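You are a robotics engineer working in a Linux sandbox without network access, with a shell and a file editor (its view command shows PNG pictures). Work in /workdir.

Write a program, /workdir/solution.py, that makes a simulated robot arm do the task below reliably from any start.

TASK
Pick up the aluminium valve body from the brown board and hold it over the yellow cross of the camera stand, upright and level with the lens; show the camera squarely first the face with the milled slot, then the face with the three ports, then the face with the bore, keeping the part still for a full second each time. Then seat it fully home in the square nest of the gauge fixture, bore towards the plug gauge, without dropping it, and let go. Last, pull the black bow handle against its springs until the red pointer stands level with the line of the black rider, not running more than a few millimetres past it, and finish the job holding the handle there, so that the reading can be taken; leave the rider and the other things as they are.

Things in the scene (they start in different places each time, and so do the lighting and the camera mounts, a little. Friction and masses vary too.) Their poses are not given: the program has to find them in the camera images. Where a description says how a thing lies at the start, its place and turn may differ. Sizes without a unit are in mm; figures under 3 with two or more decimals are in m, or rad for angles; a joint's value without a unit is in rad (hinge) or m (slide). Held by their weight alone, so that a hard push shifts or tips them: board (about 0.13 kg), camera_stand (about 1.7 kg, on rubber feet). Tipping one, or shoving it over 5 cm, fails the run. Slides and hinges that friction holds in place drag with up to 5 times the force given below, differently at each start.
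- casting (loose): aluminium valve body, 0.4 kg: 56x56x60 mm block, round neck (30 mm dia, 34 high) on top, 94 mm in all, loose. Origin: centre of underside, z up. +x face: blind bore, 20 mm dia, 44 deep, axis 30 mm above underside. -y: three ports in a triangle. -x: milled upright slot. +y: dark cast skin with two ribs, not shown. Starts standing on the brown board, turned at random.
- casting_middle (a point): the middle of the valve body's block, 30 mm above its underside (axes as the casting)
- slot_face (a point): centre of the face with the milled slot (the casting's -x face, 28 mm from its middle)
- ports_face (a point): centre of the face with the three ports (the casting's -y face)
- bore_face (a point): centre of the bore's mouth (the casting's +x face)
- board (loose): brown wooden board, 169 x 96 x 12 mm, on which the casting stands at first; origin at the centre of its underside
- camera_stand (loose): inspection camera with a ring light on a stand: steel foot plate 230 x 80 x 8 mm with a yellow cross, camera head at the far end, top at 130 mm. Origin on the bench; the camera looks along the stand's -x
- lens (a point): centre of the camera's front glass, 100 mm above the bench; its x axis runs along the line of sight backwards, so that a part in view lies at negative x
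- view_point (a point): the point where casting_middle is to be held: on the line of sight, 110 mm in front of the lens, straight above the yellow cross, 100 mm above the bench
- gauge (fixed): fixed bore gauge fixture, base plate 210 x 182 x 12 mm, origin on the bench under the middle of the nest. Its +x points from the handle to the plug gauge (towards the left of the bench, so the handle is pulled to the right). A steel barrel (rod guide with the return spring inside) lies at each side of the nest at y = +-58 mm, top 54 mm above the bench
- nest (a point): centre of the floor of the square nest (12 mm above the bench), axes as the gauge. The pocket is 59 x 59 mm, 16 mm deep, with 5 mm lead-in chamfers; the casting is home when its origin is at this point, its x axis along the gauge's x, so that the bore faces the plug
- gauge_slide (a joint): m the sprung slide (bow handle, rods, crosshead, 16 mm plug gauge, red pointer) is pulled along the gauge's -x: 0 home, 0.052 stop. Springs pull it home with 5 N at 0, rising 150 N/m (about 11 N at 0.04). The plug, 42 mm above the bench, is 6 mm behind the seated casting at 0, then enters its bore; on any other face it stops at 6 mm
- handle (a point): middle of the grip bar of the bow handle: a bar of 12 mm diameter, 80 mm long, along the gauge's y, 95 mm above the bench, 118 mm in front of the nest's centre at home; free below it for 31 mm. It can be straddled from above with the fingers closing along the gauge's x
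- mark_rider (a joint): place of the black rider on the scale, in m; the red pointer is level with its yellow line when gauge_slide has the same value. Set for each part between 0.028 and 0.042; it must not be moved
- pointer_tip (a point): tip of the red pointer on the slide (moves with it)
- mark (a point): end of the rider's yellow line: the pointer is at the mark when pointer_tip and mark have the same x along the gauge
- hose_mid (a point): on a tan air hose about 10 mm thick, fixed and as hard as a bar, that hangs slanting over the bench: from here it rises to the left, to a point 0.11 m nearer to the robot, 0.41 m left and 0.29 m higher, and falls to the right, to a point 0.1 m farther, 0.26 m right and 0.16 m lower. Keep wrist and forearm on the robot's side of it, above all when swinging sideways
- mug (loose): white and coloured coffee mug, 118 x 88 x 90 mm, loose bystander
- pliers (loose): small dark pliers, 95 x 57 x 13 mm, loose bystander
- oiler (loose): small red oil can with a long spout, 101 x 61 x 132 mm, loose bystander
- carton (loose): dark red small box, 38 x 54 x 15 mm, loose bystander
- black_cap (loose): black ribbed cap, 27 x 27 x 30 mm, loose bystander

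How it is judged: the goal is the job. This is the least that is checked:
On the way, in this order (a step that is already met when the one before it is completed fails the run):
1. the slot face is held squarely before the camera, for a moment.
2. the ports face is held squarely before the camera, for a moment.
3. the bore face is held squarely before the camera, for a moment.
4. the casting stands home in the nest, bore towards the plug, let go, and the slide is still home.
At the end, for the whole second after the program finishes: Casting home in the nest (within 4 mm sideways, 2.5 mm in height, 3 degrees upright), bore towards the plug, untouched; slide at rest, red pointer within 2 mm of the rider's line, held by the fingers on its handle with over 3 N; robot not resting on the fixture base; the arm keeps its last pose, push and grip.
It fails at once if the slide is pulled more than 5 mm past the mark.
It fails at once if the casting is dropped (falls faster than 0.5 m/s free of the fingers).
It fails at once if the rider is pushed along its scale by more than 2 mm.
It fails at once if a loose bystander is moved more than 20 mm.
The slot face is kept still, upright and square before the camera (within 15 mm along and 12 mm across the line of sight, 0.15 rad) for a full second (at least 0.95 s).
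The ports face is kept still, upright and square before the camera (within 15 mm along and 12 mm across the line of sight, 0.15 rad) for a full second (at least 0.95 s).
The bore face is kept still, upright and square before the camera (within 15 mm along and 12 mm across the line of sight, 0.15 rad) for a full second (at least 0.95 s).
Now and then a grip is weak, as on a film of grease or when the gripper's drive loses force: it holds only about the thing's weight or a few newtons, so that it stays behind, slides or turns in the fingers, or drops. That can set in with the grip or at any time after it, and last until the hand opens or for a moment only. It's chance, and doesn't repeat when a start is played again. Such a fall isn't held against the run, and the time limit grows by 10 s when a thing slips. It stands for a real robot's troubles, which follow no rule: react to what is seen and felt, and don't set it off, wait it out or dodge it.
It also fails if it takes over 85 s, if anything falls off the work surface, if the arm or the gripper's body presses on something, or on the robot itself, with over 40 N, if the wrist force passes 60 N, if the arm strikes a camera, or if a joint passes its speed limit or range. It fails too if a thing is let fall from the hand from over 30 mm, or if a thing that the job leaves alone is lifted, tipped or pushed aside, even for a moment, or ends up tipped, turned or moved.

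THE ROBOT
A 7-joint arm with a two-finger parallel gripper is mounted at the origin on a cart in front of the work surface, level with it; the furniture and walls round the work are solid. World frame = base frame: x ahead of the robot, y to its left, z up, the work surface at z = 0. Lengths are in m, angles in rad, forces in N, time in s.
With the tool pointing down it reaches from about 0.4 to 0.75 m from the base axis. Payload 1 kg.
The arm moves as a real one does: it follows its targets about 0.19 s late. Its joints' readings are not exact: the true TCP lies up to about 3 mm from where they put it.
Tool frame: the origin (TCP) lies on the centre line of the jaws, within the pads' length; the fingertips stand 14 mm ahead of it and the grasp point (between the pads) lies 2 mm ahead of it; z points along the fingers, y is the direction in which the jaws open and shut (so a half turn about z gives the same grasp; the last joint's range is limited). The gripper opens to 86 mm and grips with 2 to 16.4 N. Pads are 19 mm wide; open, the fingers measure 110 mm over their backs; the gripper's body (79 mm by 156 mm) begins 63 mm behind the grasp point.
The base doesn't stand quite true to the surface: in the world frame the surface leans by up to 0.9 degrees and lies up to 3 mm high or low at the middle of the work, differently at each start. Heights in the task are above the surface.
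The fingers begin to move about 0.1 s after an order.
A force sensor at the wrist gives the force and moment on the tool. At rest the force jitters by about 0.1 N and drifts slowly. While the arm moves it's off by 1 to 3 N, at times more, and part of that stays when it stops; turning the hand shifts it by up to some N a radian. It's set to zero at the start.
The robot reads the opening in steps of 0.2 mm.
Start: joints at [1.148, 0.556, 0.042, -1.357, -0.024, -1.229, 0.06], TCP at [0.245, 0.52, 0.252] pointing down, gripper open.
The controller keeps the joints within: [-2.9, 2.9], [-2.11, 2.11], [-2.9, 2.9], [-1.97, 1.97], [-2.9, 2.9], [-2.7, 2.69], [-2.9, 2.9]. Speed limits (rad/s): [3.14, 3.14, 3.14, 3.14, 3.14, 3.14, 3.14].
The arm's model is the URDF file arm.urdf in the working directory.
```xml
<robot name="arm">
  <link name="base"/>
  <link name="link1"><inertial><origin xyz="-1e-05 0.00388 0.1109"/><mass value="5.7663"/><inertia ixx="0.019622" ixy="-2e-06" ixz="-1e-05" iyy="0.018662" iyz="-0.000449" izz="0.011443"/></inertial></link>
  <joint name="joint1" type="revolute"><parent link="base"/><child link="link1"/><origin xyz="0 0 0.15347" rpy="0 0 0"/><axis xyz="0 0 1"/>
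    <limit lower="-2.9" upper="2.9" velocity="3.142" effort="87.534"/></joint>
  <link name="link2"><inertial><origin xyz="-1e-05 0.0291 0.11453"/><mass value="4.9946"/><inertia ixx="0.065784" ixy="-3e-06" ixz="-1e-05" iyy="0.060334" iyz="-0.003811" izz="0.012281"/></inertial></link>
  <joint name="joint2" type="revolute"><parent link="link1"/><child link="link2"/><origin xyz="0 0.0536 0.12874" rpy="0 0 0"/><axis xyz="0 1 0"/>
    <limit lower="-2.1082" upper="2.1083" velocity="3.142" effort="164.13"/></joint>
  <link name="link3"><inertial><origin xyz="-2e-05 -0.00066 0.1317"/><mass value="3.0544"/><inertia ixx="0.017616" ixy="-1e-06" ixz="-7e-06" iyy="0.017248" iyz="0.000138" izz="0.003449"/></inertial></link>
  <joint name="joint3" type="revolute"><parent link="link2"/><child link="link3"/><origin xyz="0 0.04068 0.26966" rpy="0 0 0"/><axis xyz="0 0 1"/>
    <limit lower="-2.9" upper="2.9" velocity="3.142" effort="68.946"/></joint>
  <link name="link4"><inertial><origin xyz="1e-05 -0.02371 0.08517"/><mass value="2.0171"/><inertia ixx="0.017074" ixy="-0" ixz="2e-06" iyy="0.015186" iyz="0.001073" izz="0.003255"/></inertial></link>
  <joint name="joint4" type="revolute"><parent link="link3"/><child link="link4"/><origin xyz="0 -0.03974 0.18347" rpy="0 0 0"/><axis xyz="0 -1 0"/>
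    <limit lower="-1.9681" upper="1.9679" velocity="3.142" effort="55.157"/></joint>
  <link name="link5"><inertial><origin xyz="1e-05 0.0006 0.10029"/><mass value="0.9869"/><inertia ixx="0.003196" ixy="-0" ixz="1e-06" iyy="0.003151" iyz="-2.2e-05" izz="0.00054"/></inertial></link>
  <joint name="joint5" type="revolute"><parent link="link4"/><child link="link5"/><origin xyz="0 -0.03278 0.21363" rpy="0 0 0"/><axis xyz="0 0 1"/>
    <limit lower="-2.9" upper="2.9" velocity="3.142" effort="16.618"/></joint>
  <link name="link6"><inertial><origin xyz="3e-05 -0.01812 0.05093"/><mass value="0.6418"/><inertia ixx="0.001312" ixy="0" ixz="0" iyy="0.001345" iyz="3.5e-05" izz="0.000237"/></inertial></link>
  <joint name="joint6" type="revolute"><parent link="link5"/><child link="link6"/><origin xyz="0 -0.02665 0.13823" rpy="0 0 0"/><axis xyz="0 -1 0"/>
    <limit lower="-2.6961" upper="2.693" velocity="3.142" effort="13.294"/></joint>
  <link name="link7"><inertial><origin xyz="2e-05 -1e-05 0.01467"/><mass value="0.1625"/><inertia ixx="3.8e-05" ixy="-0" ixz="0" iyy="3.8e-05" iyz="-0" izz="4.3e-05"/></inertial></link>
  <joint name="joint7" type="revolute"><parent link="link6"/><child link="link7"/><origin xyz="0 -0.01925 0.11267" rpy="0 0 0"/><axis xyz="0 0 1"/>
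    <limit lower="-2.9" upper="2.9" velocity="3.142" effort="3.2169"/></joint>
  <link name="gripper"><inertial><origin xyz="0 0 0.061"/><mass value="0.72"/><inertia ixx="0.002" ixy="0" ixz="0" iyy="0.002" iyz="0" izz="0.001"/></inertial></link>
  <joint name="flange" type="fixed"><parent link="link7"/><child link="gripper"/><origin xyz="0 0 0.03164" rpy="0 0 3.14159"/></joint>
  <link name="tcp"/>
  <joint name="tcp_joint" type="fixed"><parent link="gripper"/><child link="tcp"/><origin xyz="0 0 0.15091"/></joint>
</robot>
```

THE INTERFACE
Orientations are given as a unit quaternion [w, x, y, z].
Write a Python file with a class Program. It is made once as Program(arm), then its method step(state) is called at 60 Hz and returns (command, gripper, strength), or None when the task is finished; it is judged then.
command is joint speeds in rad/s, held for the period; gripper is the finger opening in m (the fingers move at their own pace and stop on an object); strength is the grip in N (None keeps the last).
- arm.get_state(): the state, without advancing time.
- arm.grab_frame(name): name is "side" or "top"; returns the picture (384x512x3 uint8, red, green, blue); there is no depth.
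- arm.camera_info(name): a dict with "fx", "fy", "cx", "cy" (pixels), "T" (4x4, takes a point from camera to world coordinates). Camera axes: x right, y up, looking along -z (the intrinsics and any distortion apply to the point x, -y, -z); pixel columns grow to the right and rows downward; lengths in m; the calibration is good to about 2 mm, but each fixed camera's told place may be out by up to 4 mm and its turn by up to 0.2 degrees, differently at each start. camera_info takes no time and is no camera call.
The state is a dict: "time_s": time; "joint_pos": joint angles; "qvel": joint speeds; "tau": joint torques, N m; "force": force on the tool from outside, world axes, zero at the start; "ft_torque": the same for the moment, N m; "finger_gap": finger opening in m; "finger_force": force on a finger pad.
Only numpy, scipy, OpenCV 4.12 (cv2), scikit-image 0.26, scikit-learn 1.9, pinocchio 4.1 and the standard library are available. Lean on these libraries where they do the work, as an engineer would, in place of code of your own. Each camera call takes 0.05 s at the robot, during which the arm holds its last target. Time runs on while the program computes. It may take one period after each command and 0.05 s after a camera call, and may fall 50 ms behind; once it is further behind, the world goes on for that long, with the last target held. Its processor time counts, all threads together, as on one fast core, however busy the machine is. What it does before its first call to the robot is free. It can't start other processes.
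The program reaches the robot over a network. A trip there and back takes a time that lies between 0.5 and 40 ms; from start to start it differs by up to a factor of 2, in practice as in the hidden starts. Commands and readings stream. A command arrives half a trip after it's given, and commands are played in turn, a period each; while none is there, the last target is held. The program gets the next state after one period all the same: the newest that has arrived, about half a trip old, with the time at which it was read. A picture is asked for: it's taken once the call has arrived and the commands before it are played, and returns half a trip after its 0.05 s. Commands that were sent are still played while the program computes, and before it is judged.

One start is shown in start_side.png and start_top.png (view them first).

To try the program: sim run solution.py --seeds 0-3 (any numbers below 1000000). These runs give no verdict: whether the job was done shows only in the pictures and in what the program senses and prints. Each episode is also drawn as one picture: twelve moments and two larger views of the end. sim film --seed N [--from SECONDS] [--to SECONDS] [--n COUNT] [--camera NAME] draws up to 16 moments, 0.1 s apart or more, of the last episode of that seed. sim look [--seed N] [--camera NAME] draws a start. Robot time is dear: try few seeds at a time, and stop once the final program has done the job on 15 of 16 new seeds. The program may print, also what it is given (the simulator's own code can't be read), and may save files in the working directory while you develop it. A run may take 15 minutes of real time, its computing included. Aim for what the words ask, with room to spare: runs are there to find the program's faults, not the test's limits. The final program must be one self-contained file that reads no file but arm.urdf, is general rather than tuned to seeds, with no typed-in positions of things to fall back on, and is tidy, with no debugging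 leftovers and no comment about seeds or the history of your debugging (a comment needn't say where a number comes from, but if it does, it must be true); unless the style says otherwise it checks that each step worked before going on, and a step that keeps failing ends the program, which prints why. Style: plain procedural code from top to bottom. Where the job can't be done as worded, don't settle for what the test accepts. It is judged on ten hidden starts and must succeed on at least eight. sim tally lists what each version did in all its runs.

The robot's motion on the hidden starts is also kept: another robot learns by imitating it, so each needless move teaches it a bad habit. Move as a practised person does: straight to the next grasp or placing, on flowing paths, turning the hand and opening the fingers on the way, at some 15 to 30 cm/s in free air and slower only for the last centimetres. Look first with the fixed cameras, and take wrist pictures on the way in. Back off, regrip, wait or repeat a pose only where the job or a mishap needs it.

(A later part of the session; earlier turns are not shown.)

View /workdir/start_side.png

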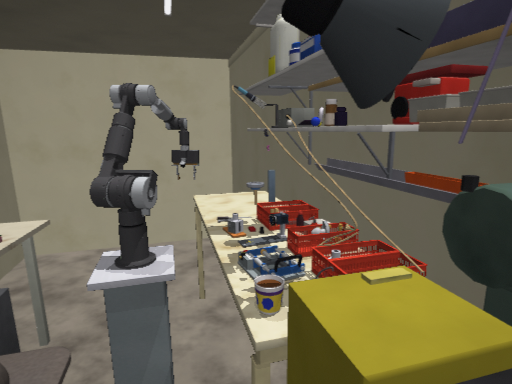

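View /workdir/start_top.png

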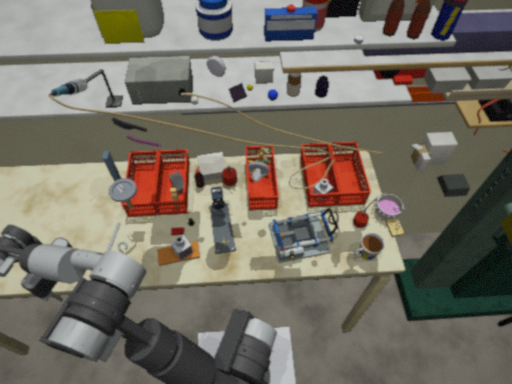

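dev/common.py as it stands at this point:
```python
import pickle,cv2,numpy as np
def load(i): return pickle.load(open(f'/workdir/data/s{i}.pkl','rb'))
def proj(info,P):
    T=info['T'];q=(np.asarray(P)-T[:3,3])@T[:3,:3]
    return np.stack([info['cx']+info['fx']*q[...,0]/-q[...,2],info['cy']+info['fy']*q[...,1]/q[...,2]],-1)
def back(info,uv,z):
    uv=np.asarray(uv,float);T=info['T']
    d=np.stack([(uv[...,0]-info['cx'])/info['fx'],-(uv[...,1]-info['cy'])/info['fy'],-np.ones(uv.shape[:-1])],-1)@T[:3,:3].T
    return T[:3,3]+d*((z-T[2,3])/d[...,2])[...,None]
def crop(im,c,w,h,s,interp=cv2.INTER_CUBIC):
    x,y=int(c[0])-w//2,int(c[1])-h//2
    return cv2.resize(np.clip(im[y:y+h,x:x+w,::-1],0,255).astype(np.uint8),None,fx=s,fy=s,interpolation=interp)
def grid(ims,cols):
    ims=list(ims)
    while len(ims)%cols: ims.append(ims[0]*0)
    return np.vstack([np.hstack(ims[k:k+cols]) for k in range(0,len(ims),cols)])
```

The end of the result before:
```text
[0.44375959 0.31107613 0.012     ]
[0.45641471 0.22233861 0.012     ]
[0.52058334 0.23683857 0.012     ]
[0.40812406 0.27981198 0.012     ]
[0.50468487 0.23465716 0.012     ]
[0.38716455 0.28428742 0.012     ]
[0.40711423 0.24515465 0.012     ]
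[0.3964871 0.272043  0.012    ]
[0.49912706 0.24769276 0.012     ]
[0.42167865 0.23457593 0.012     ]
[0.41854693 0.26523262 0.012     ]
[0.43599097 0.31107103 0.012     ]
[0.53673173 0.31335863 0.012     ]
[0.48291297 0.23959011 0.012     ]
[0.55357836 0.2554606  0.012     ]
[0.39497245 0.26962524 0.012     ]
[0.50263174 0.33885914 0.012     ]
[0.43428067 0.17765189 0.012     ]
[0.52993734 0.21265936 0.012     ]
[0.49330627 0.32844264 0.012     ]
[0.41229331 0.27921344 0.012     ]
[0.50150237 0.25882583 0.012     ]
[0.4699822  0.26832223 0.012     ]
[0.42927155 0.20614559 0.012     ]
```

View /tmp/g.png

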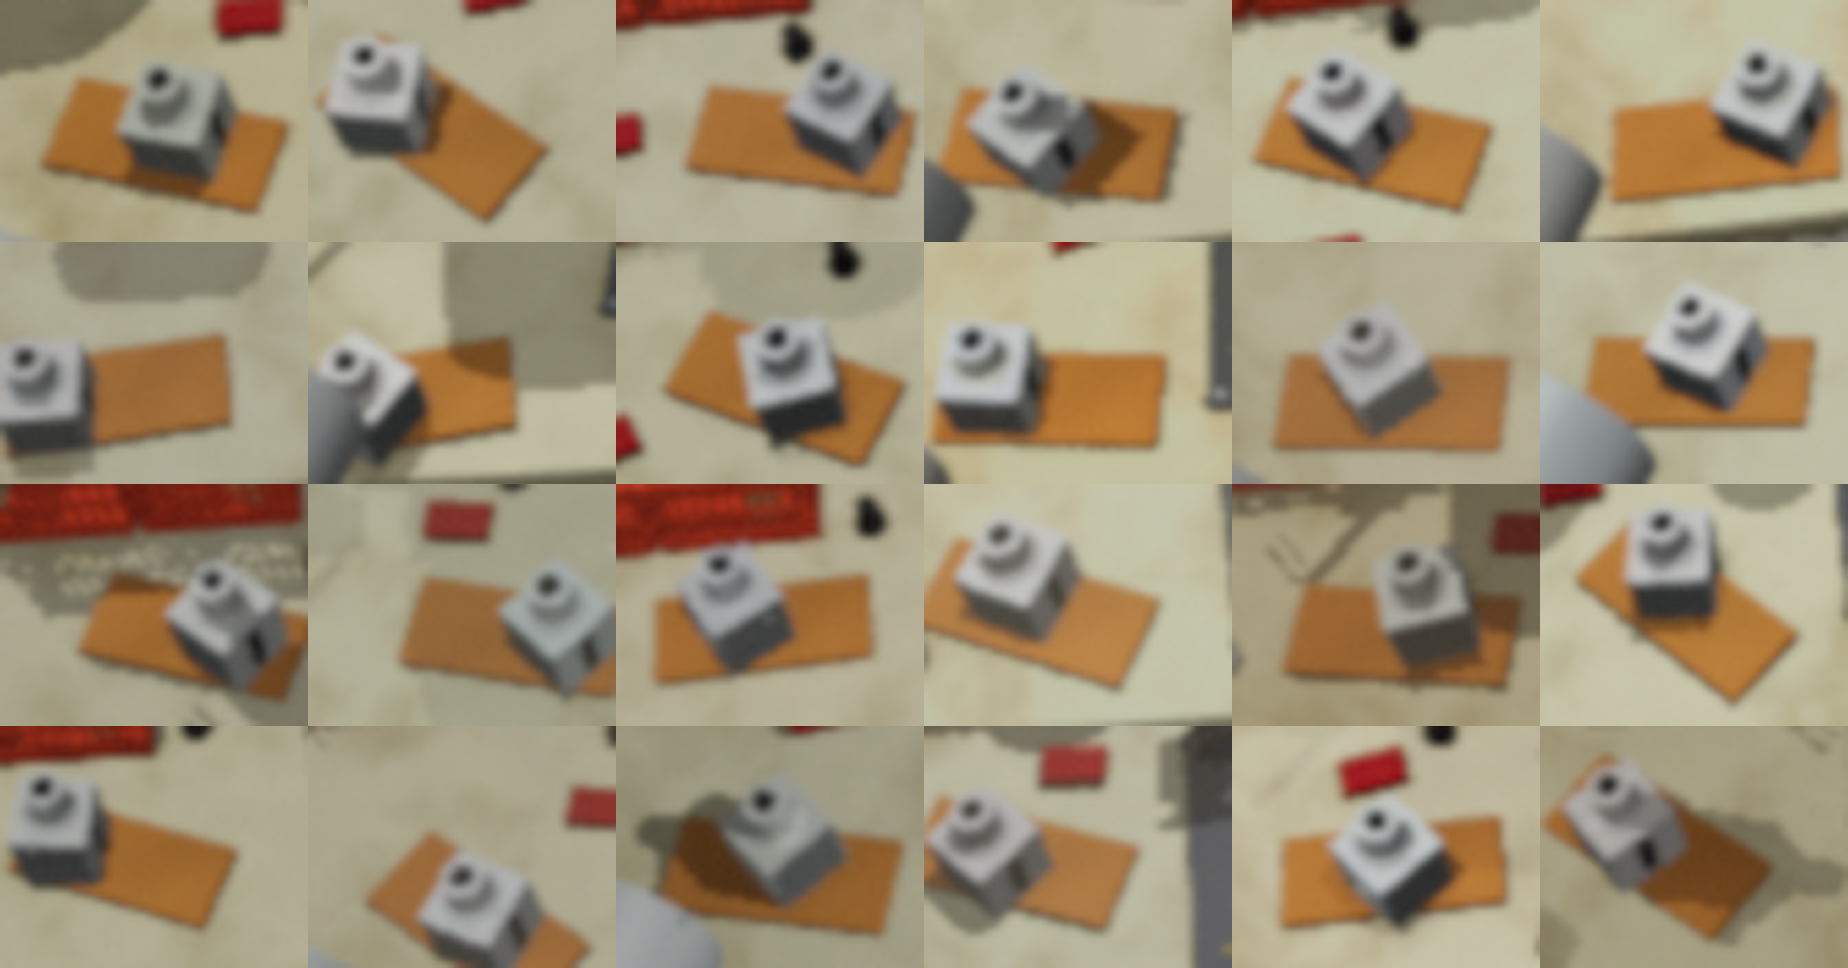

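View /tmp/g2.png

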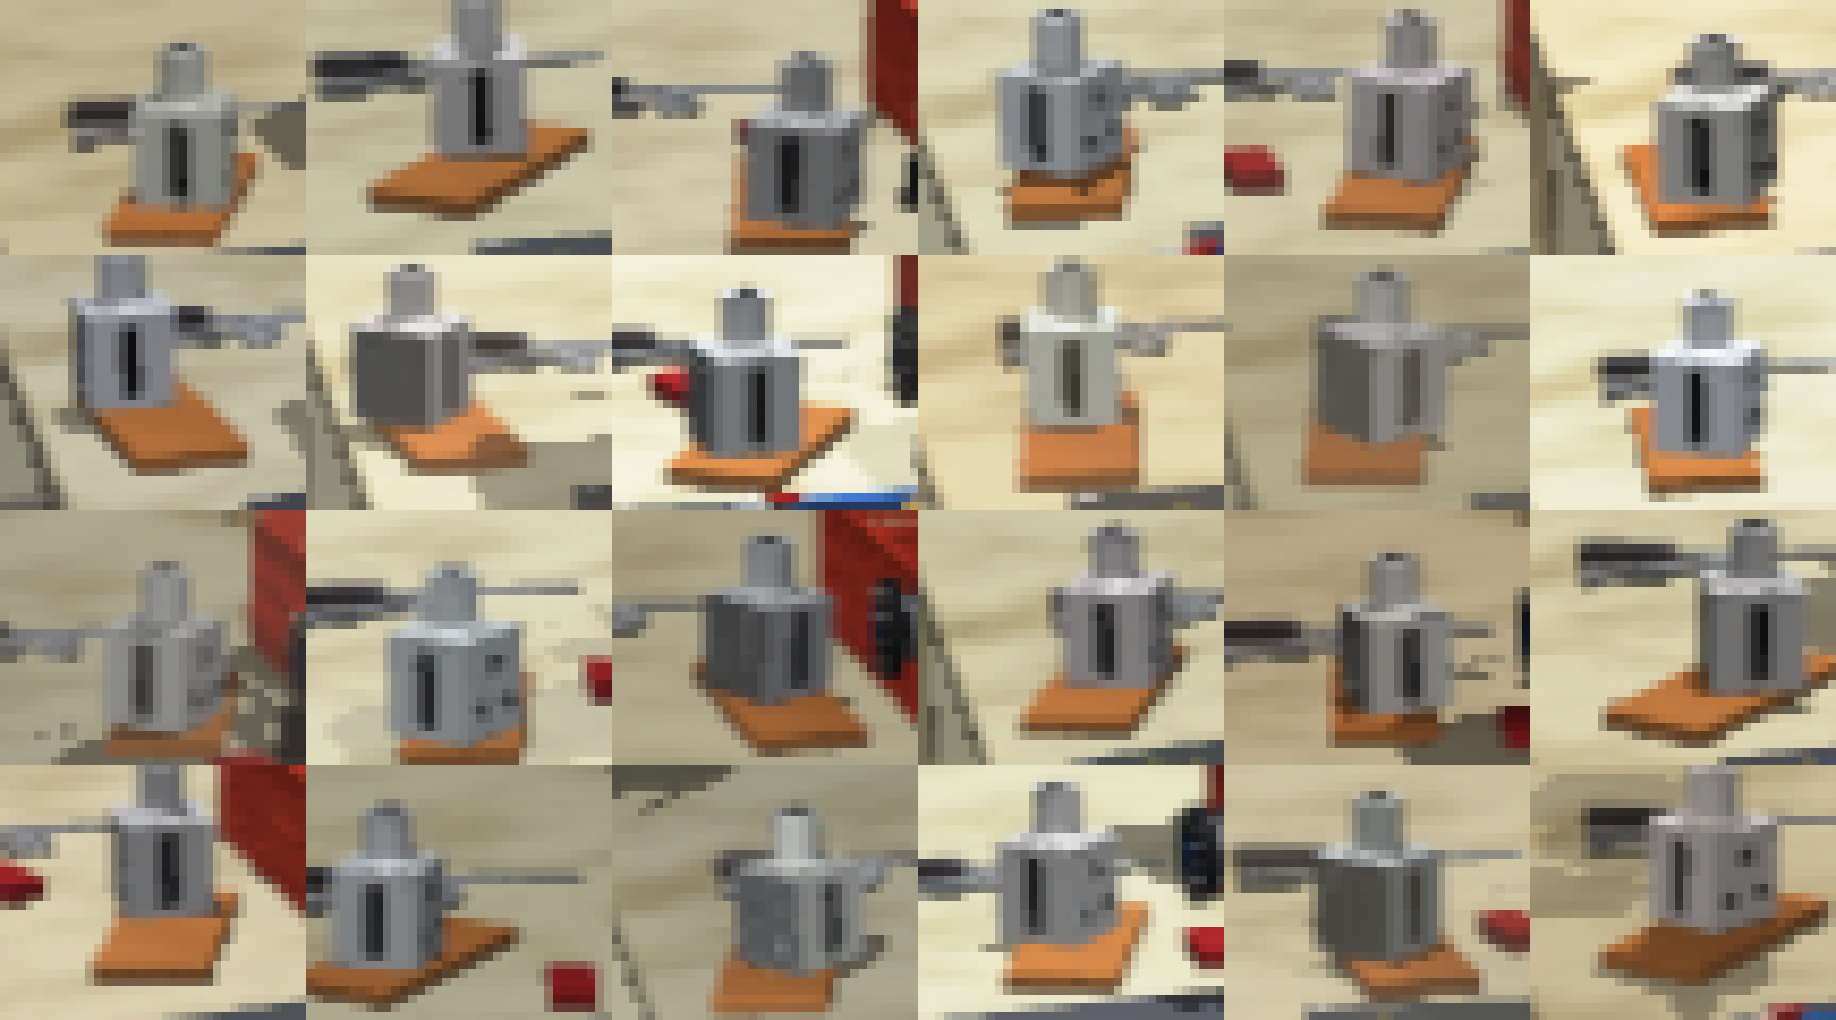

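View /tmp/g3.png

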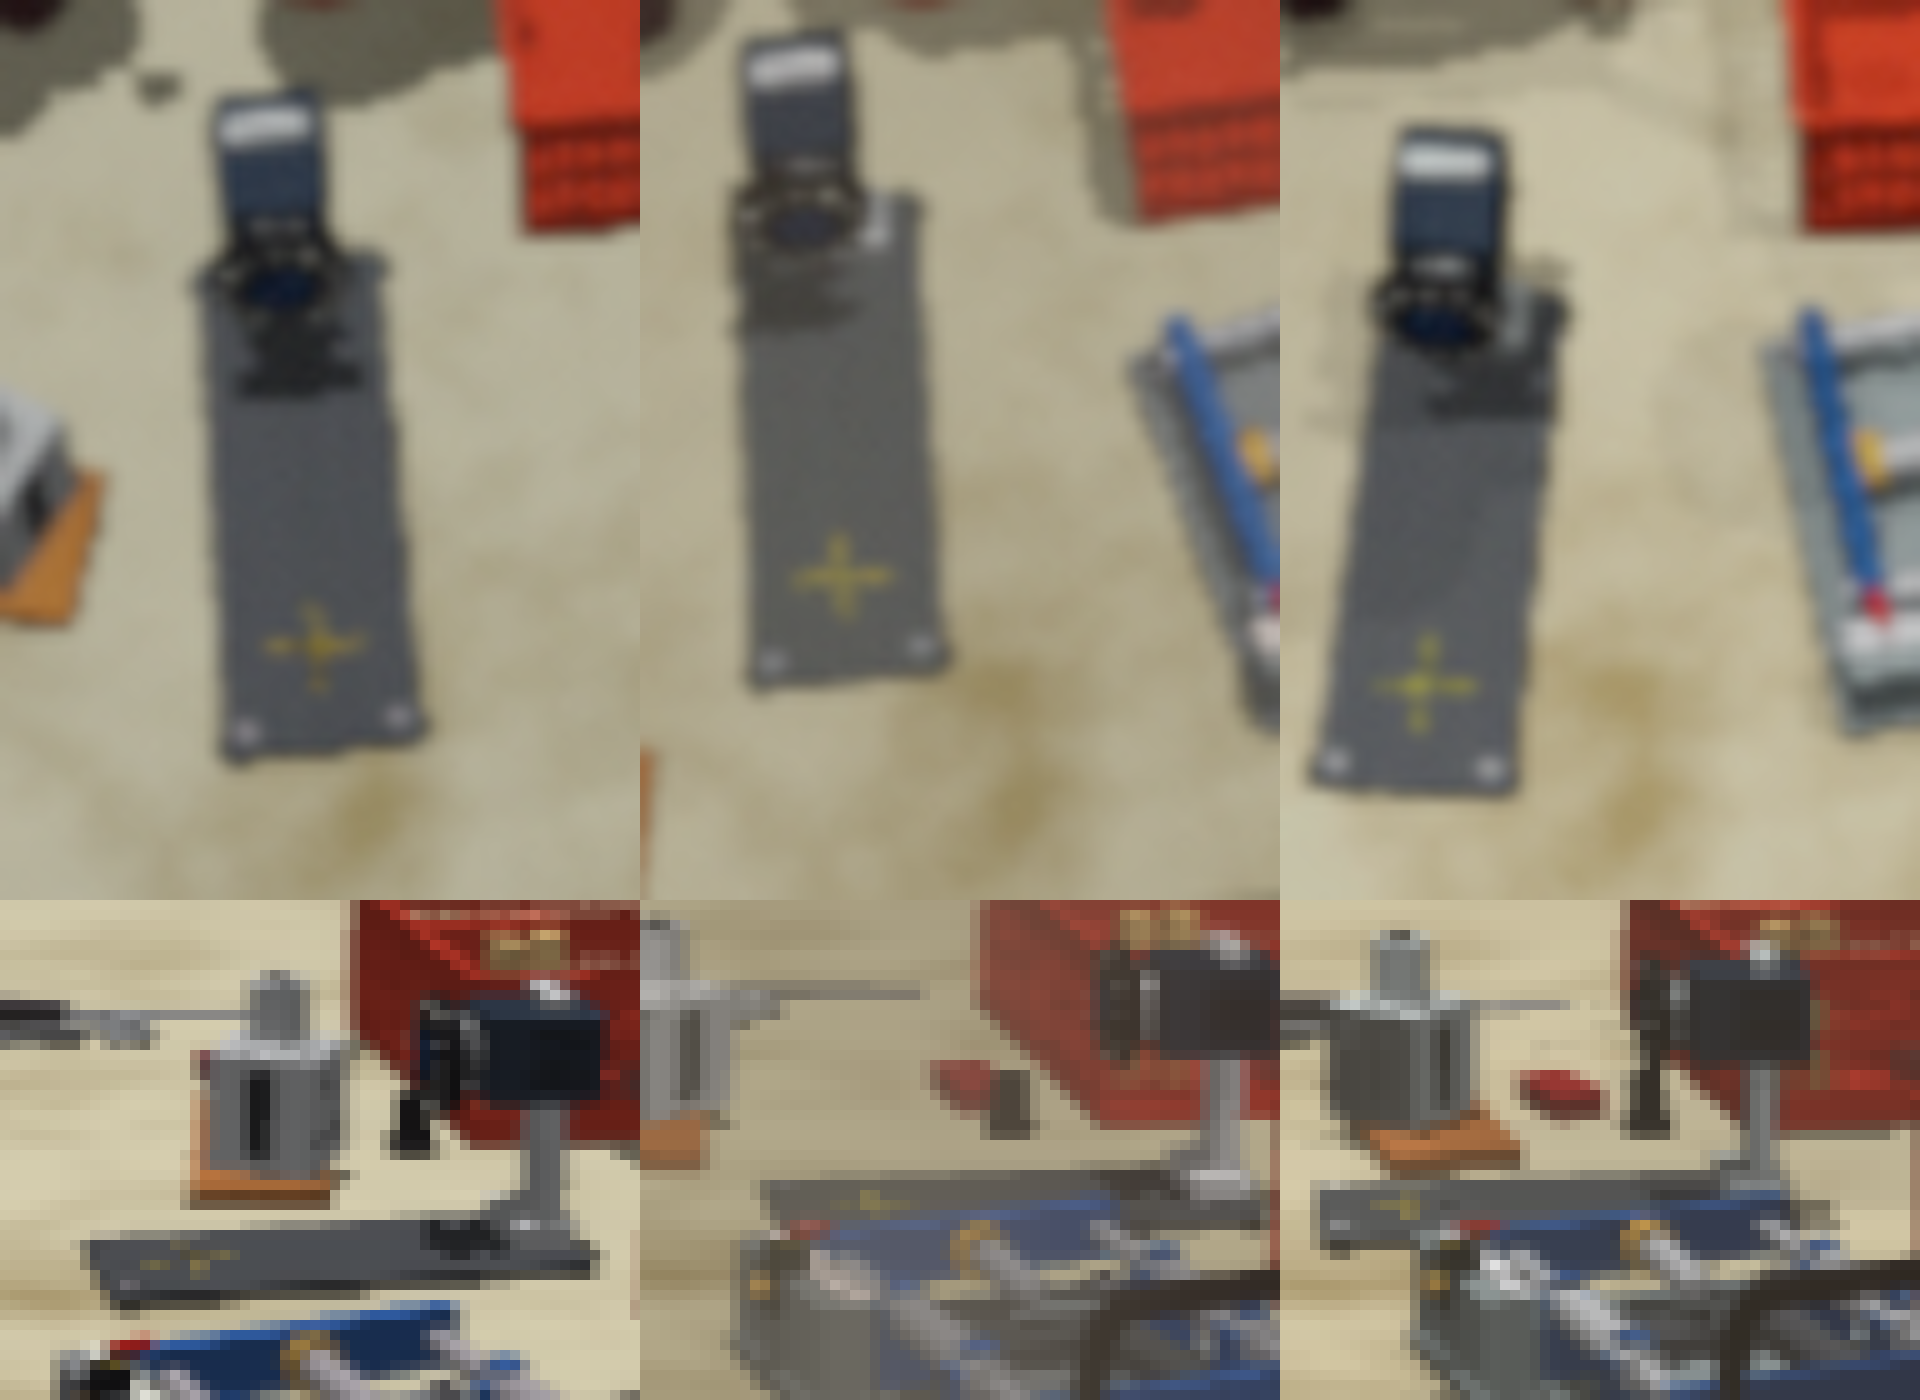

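```bash
cd /workdir && cat > dev/m4.py <<'E'
from common import *
D=[load(i) for i in range(24)]
cv2.imwrite('/tmp/g.png',grid([crop(np.mean(d['top'],0),(60,285),120,130,5) for d in D[:3]]+[crop(np.mean(d['side'],0),(185,145),75,81,8,0)[:650] for d in D[:0]],3))
cv2.imwrite('/tmp/g2.png',grid([crop(np.mean(d['side'],0),proj(d['side_info'],[.245,.52,.42]),60,90,10,0) for d in D[:3]],3))
cv2.imwrite('/tmp/g3.png',np.vstack([crop(np.mean(D[1]['top'],0),(230,140),420,160,4),crop(np.mean(D[1]['side'],0),(300,175),420,220,4)]))
E
python3 dev/m4.py
```

View /tmp/g.png

View /tmp/g2.png

View /tmp/g3.png

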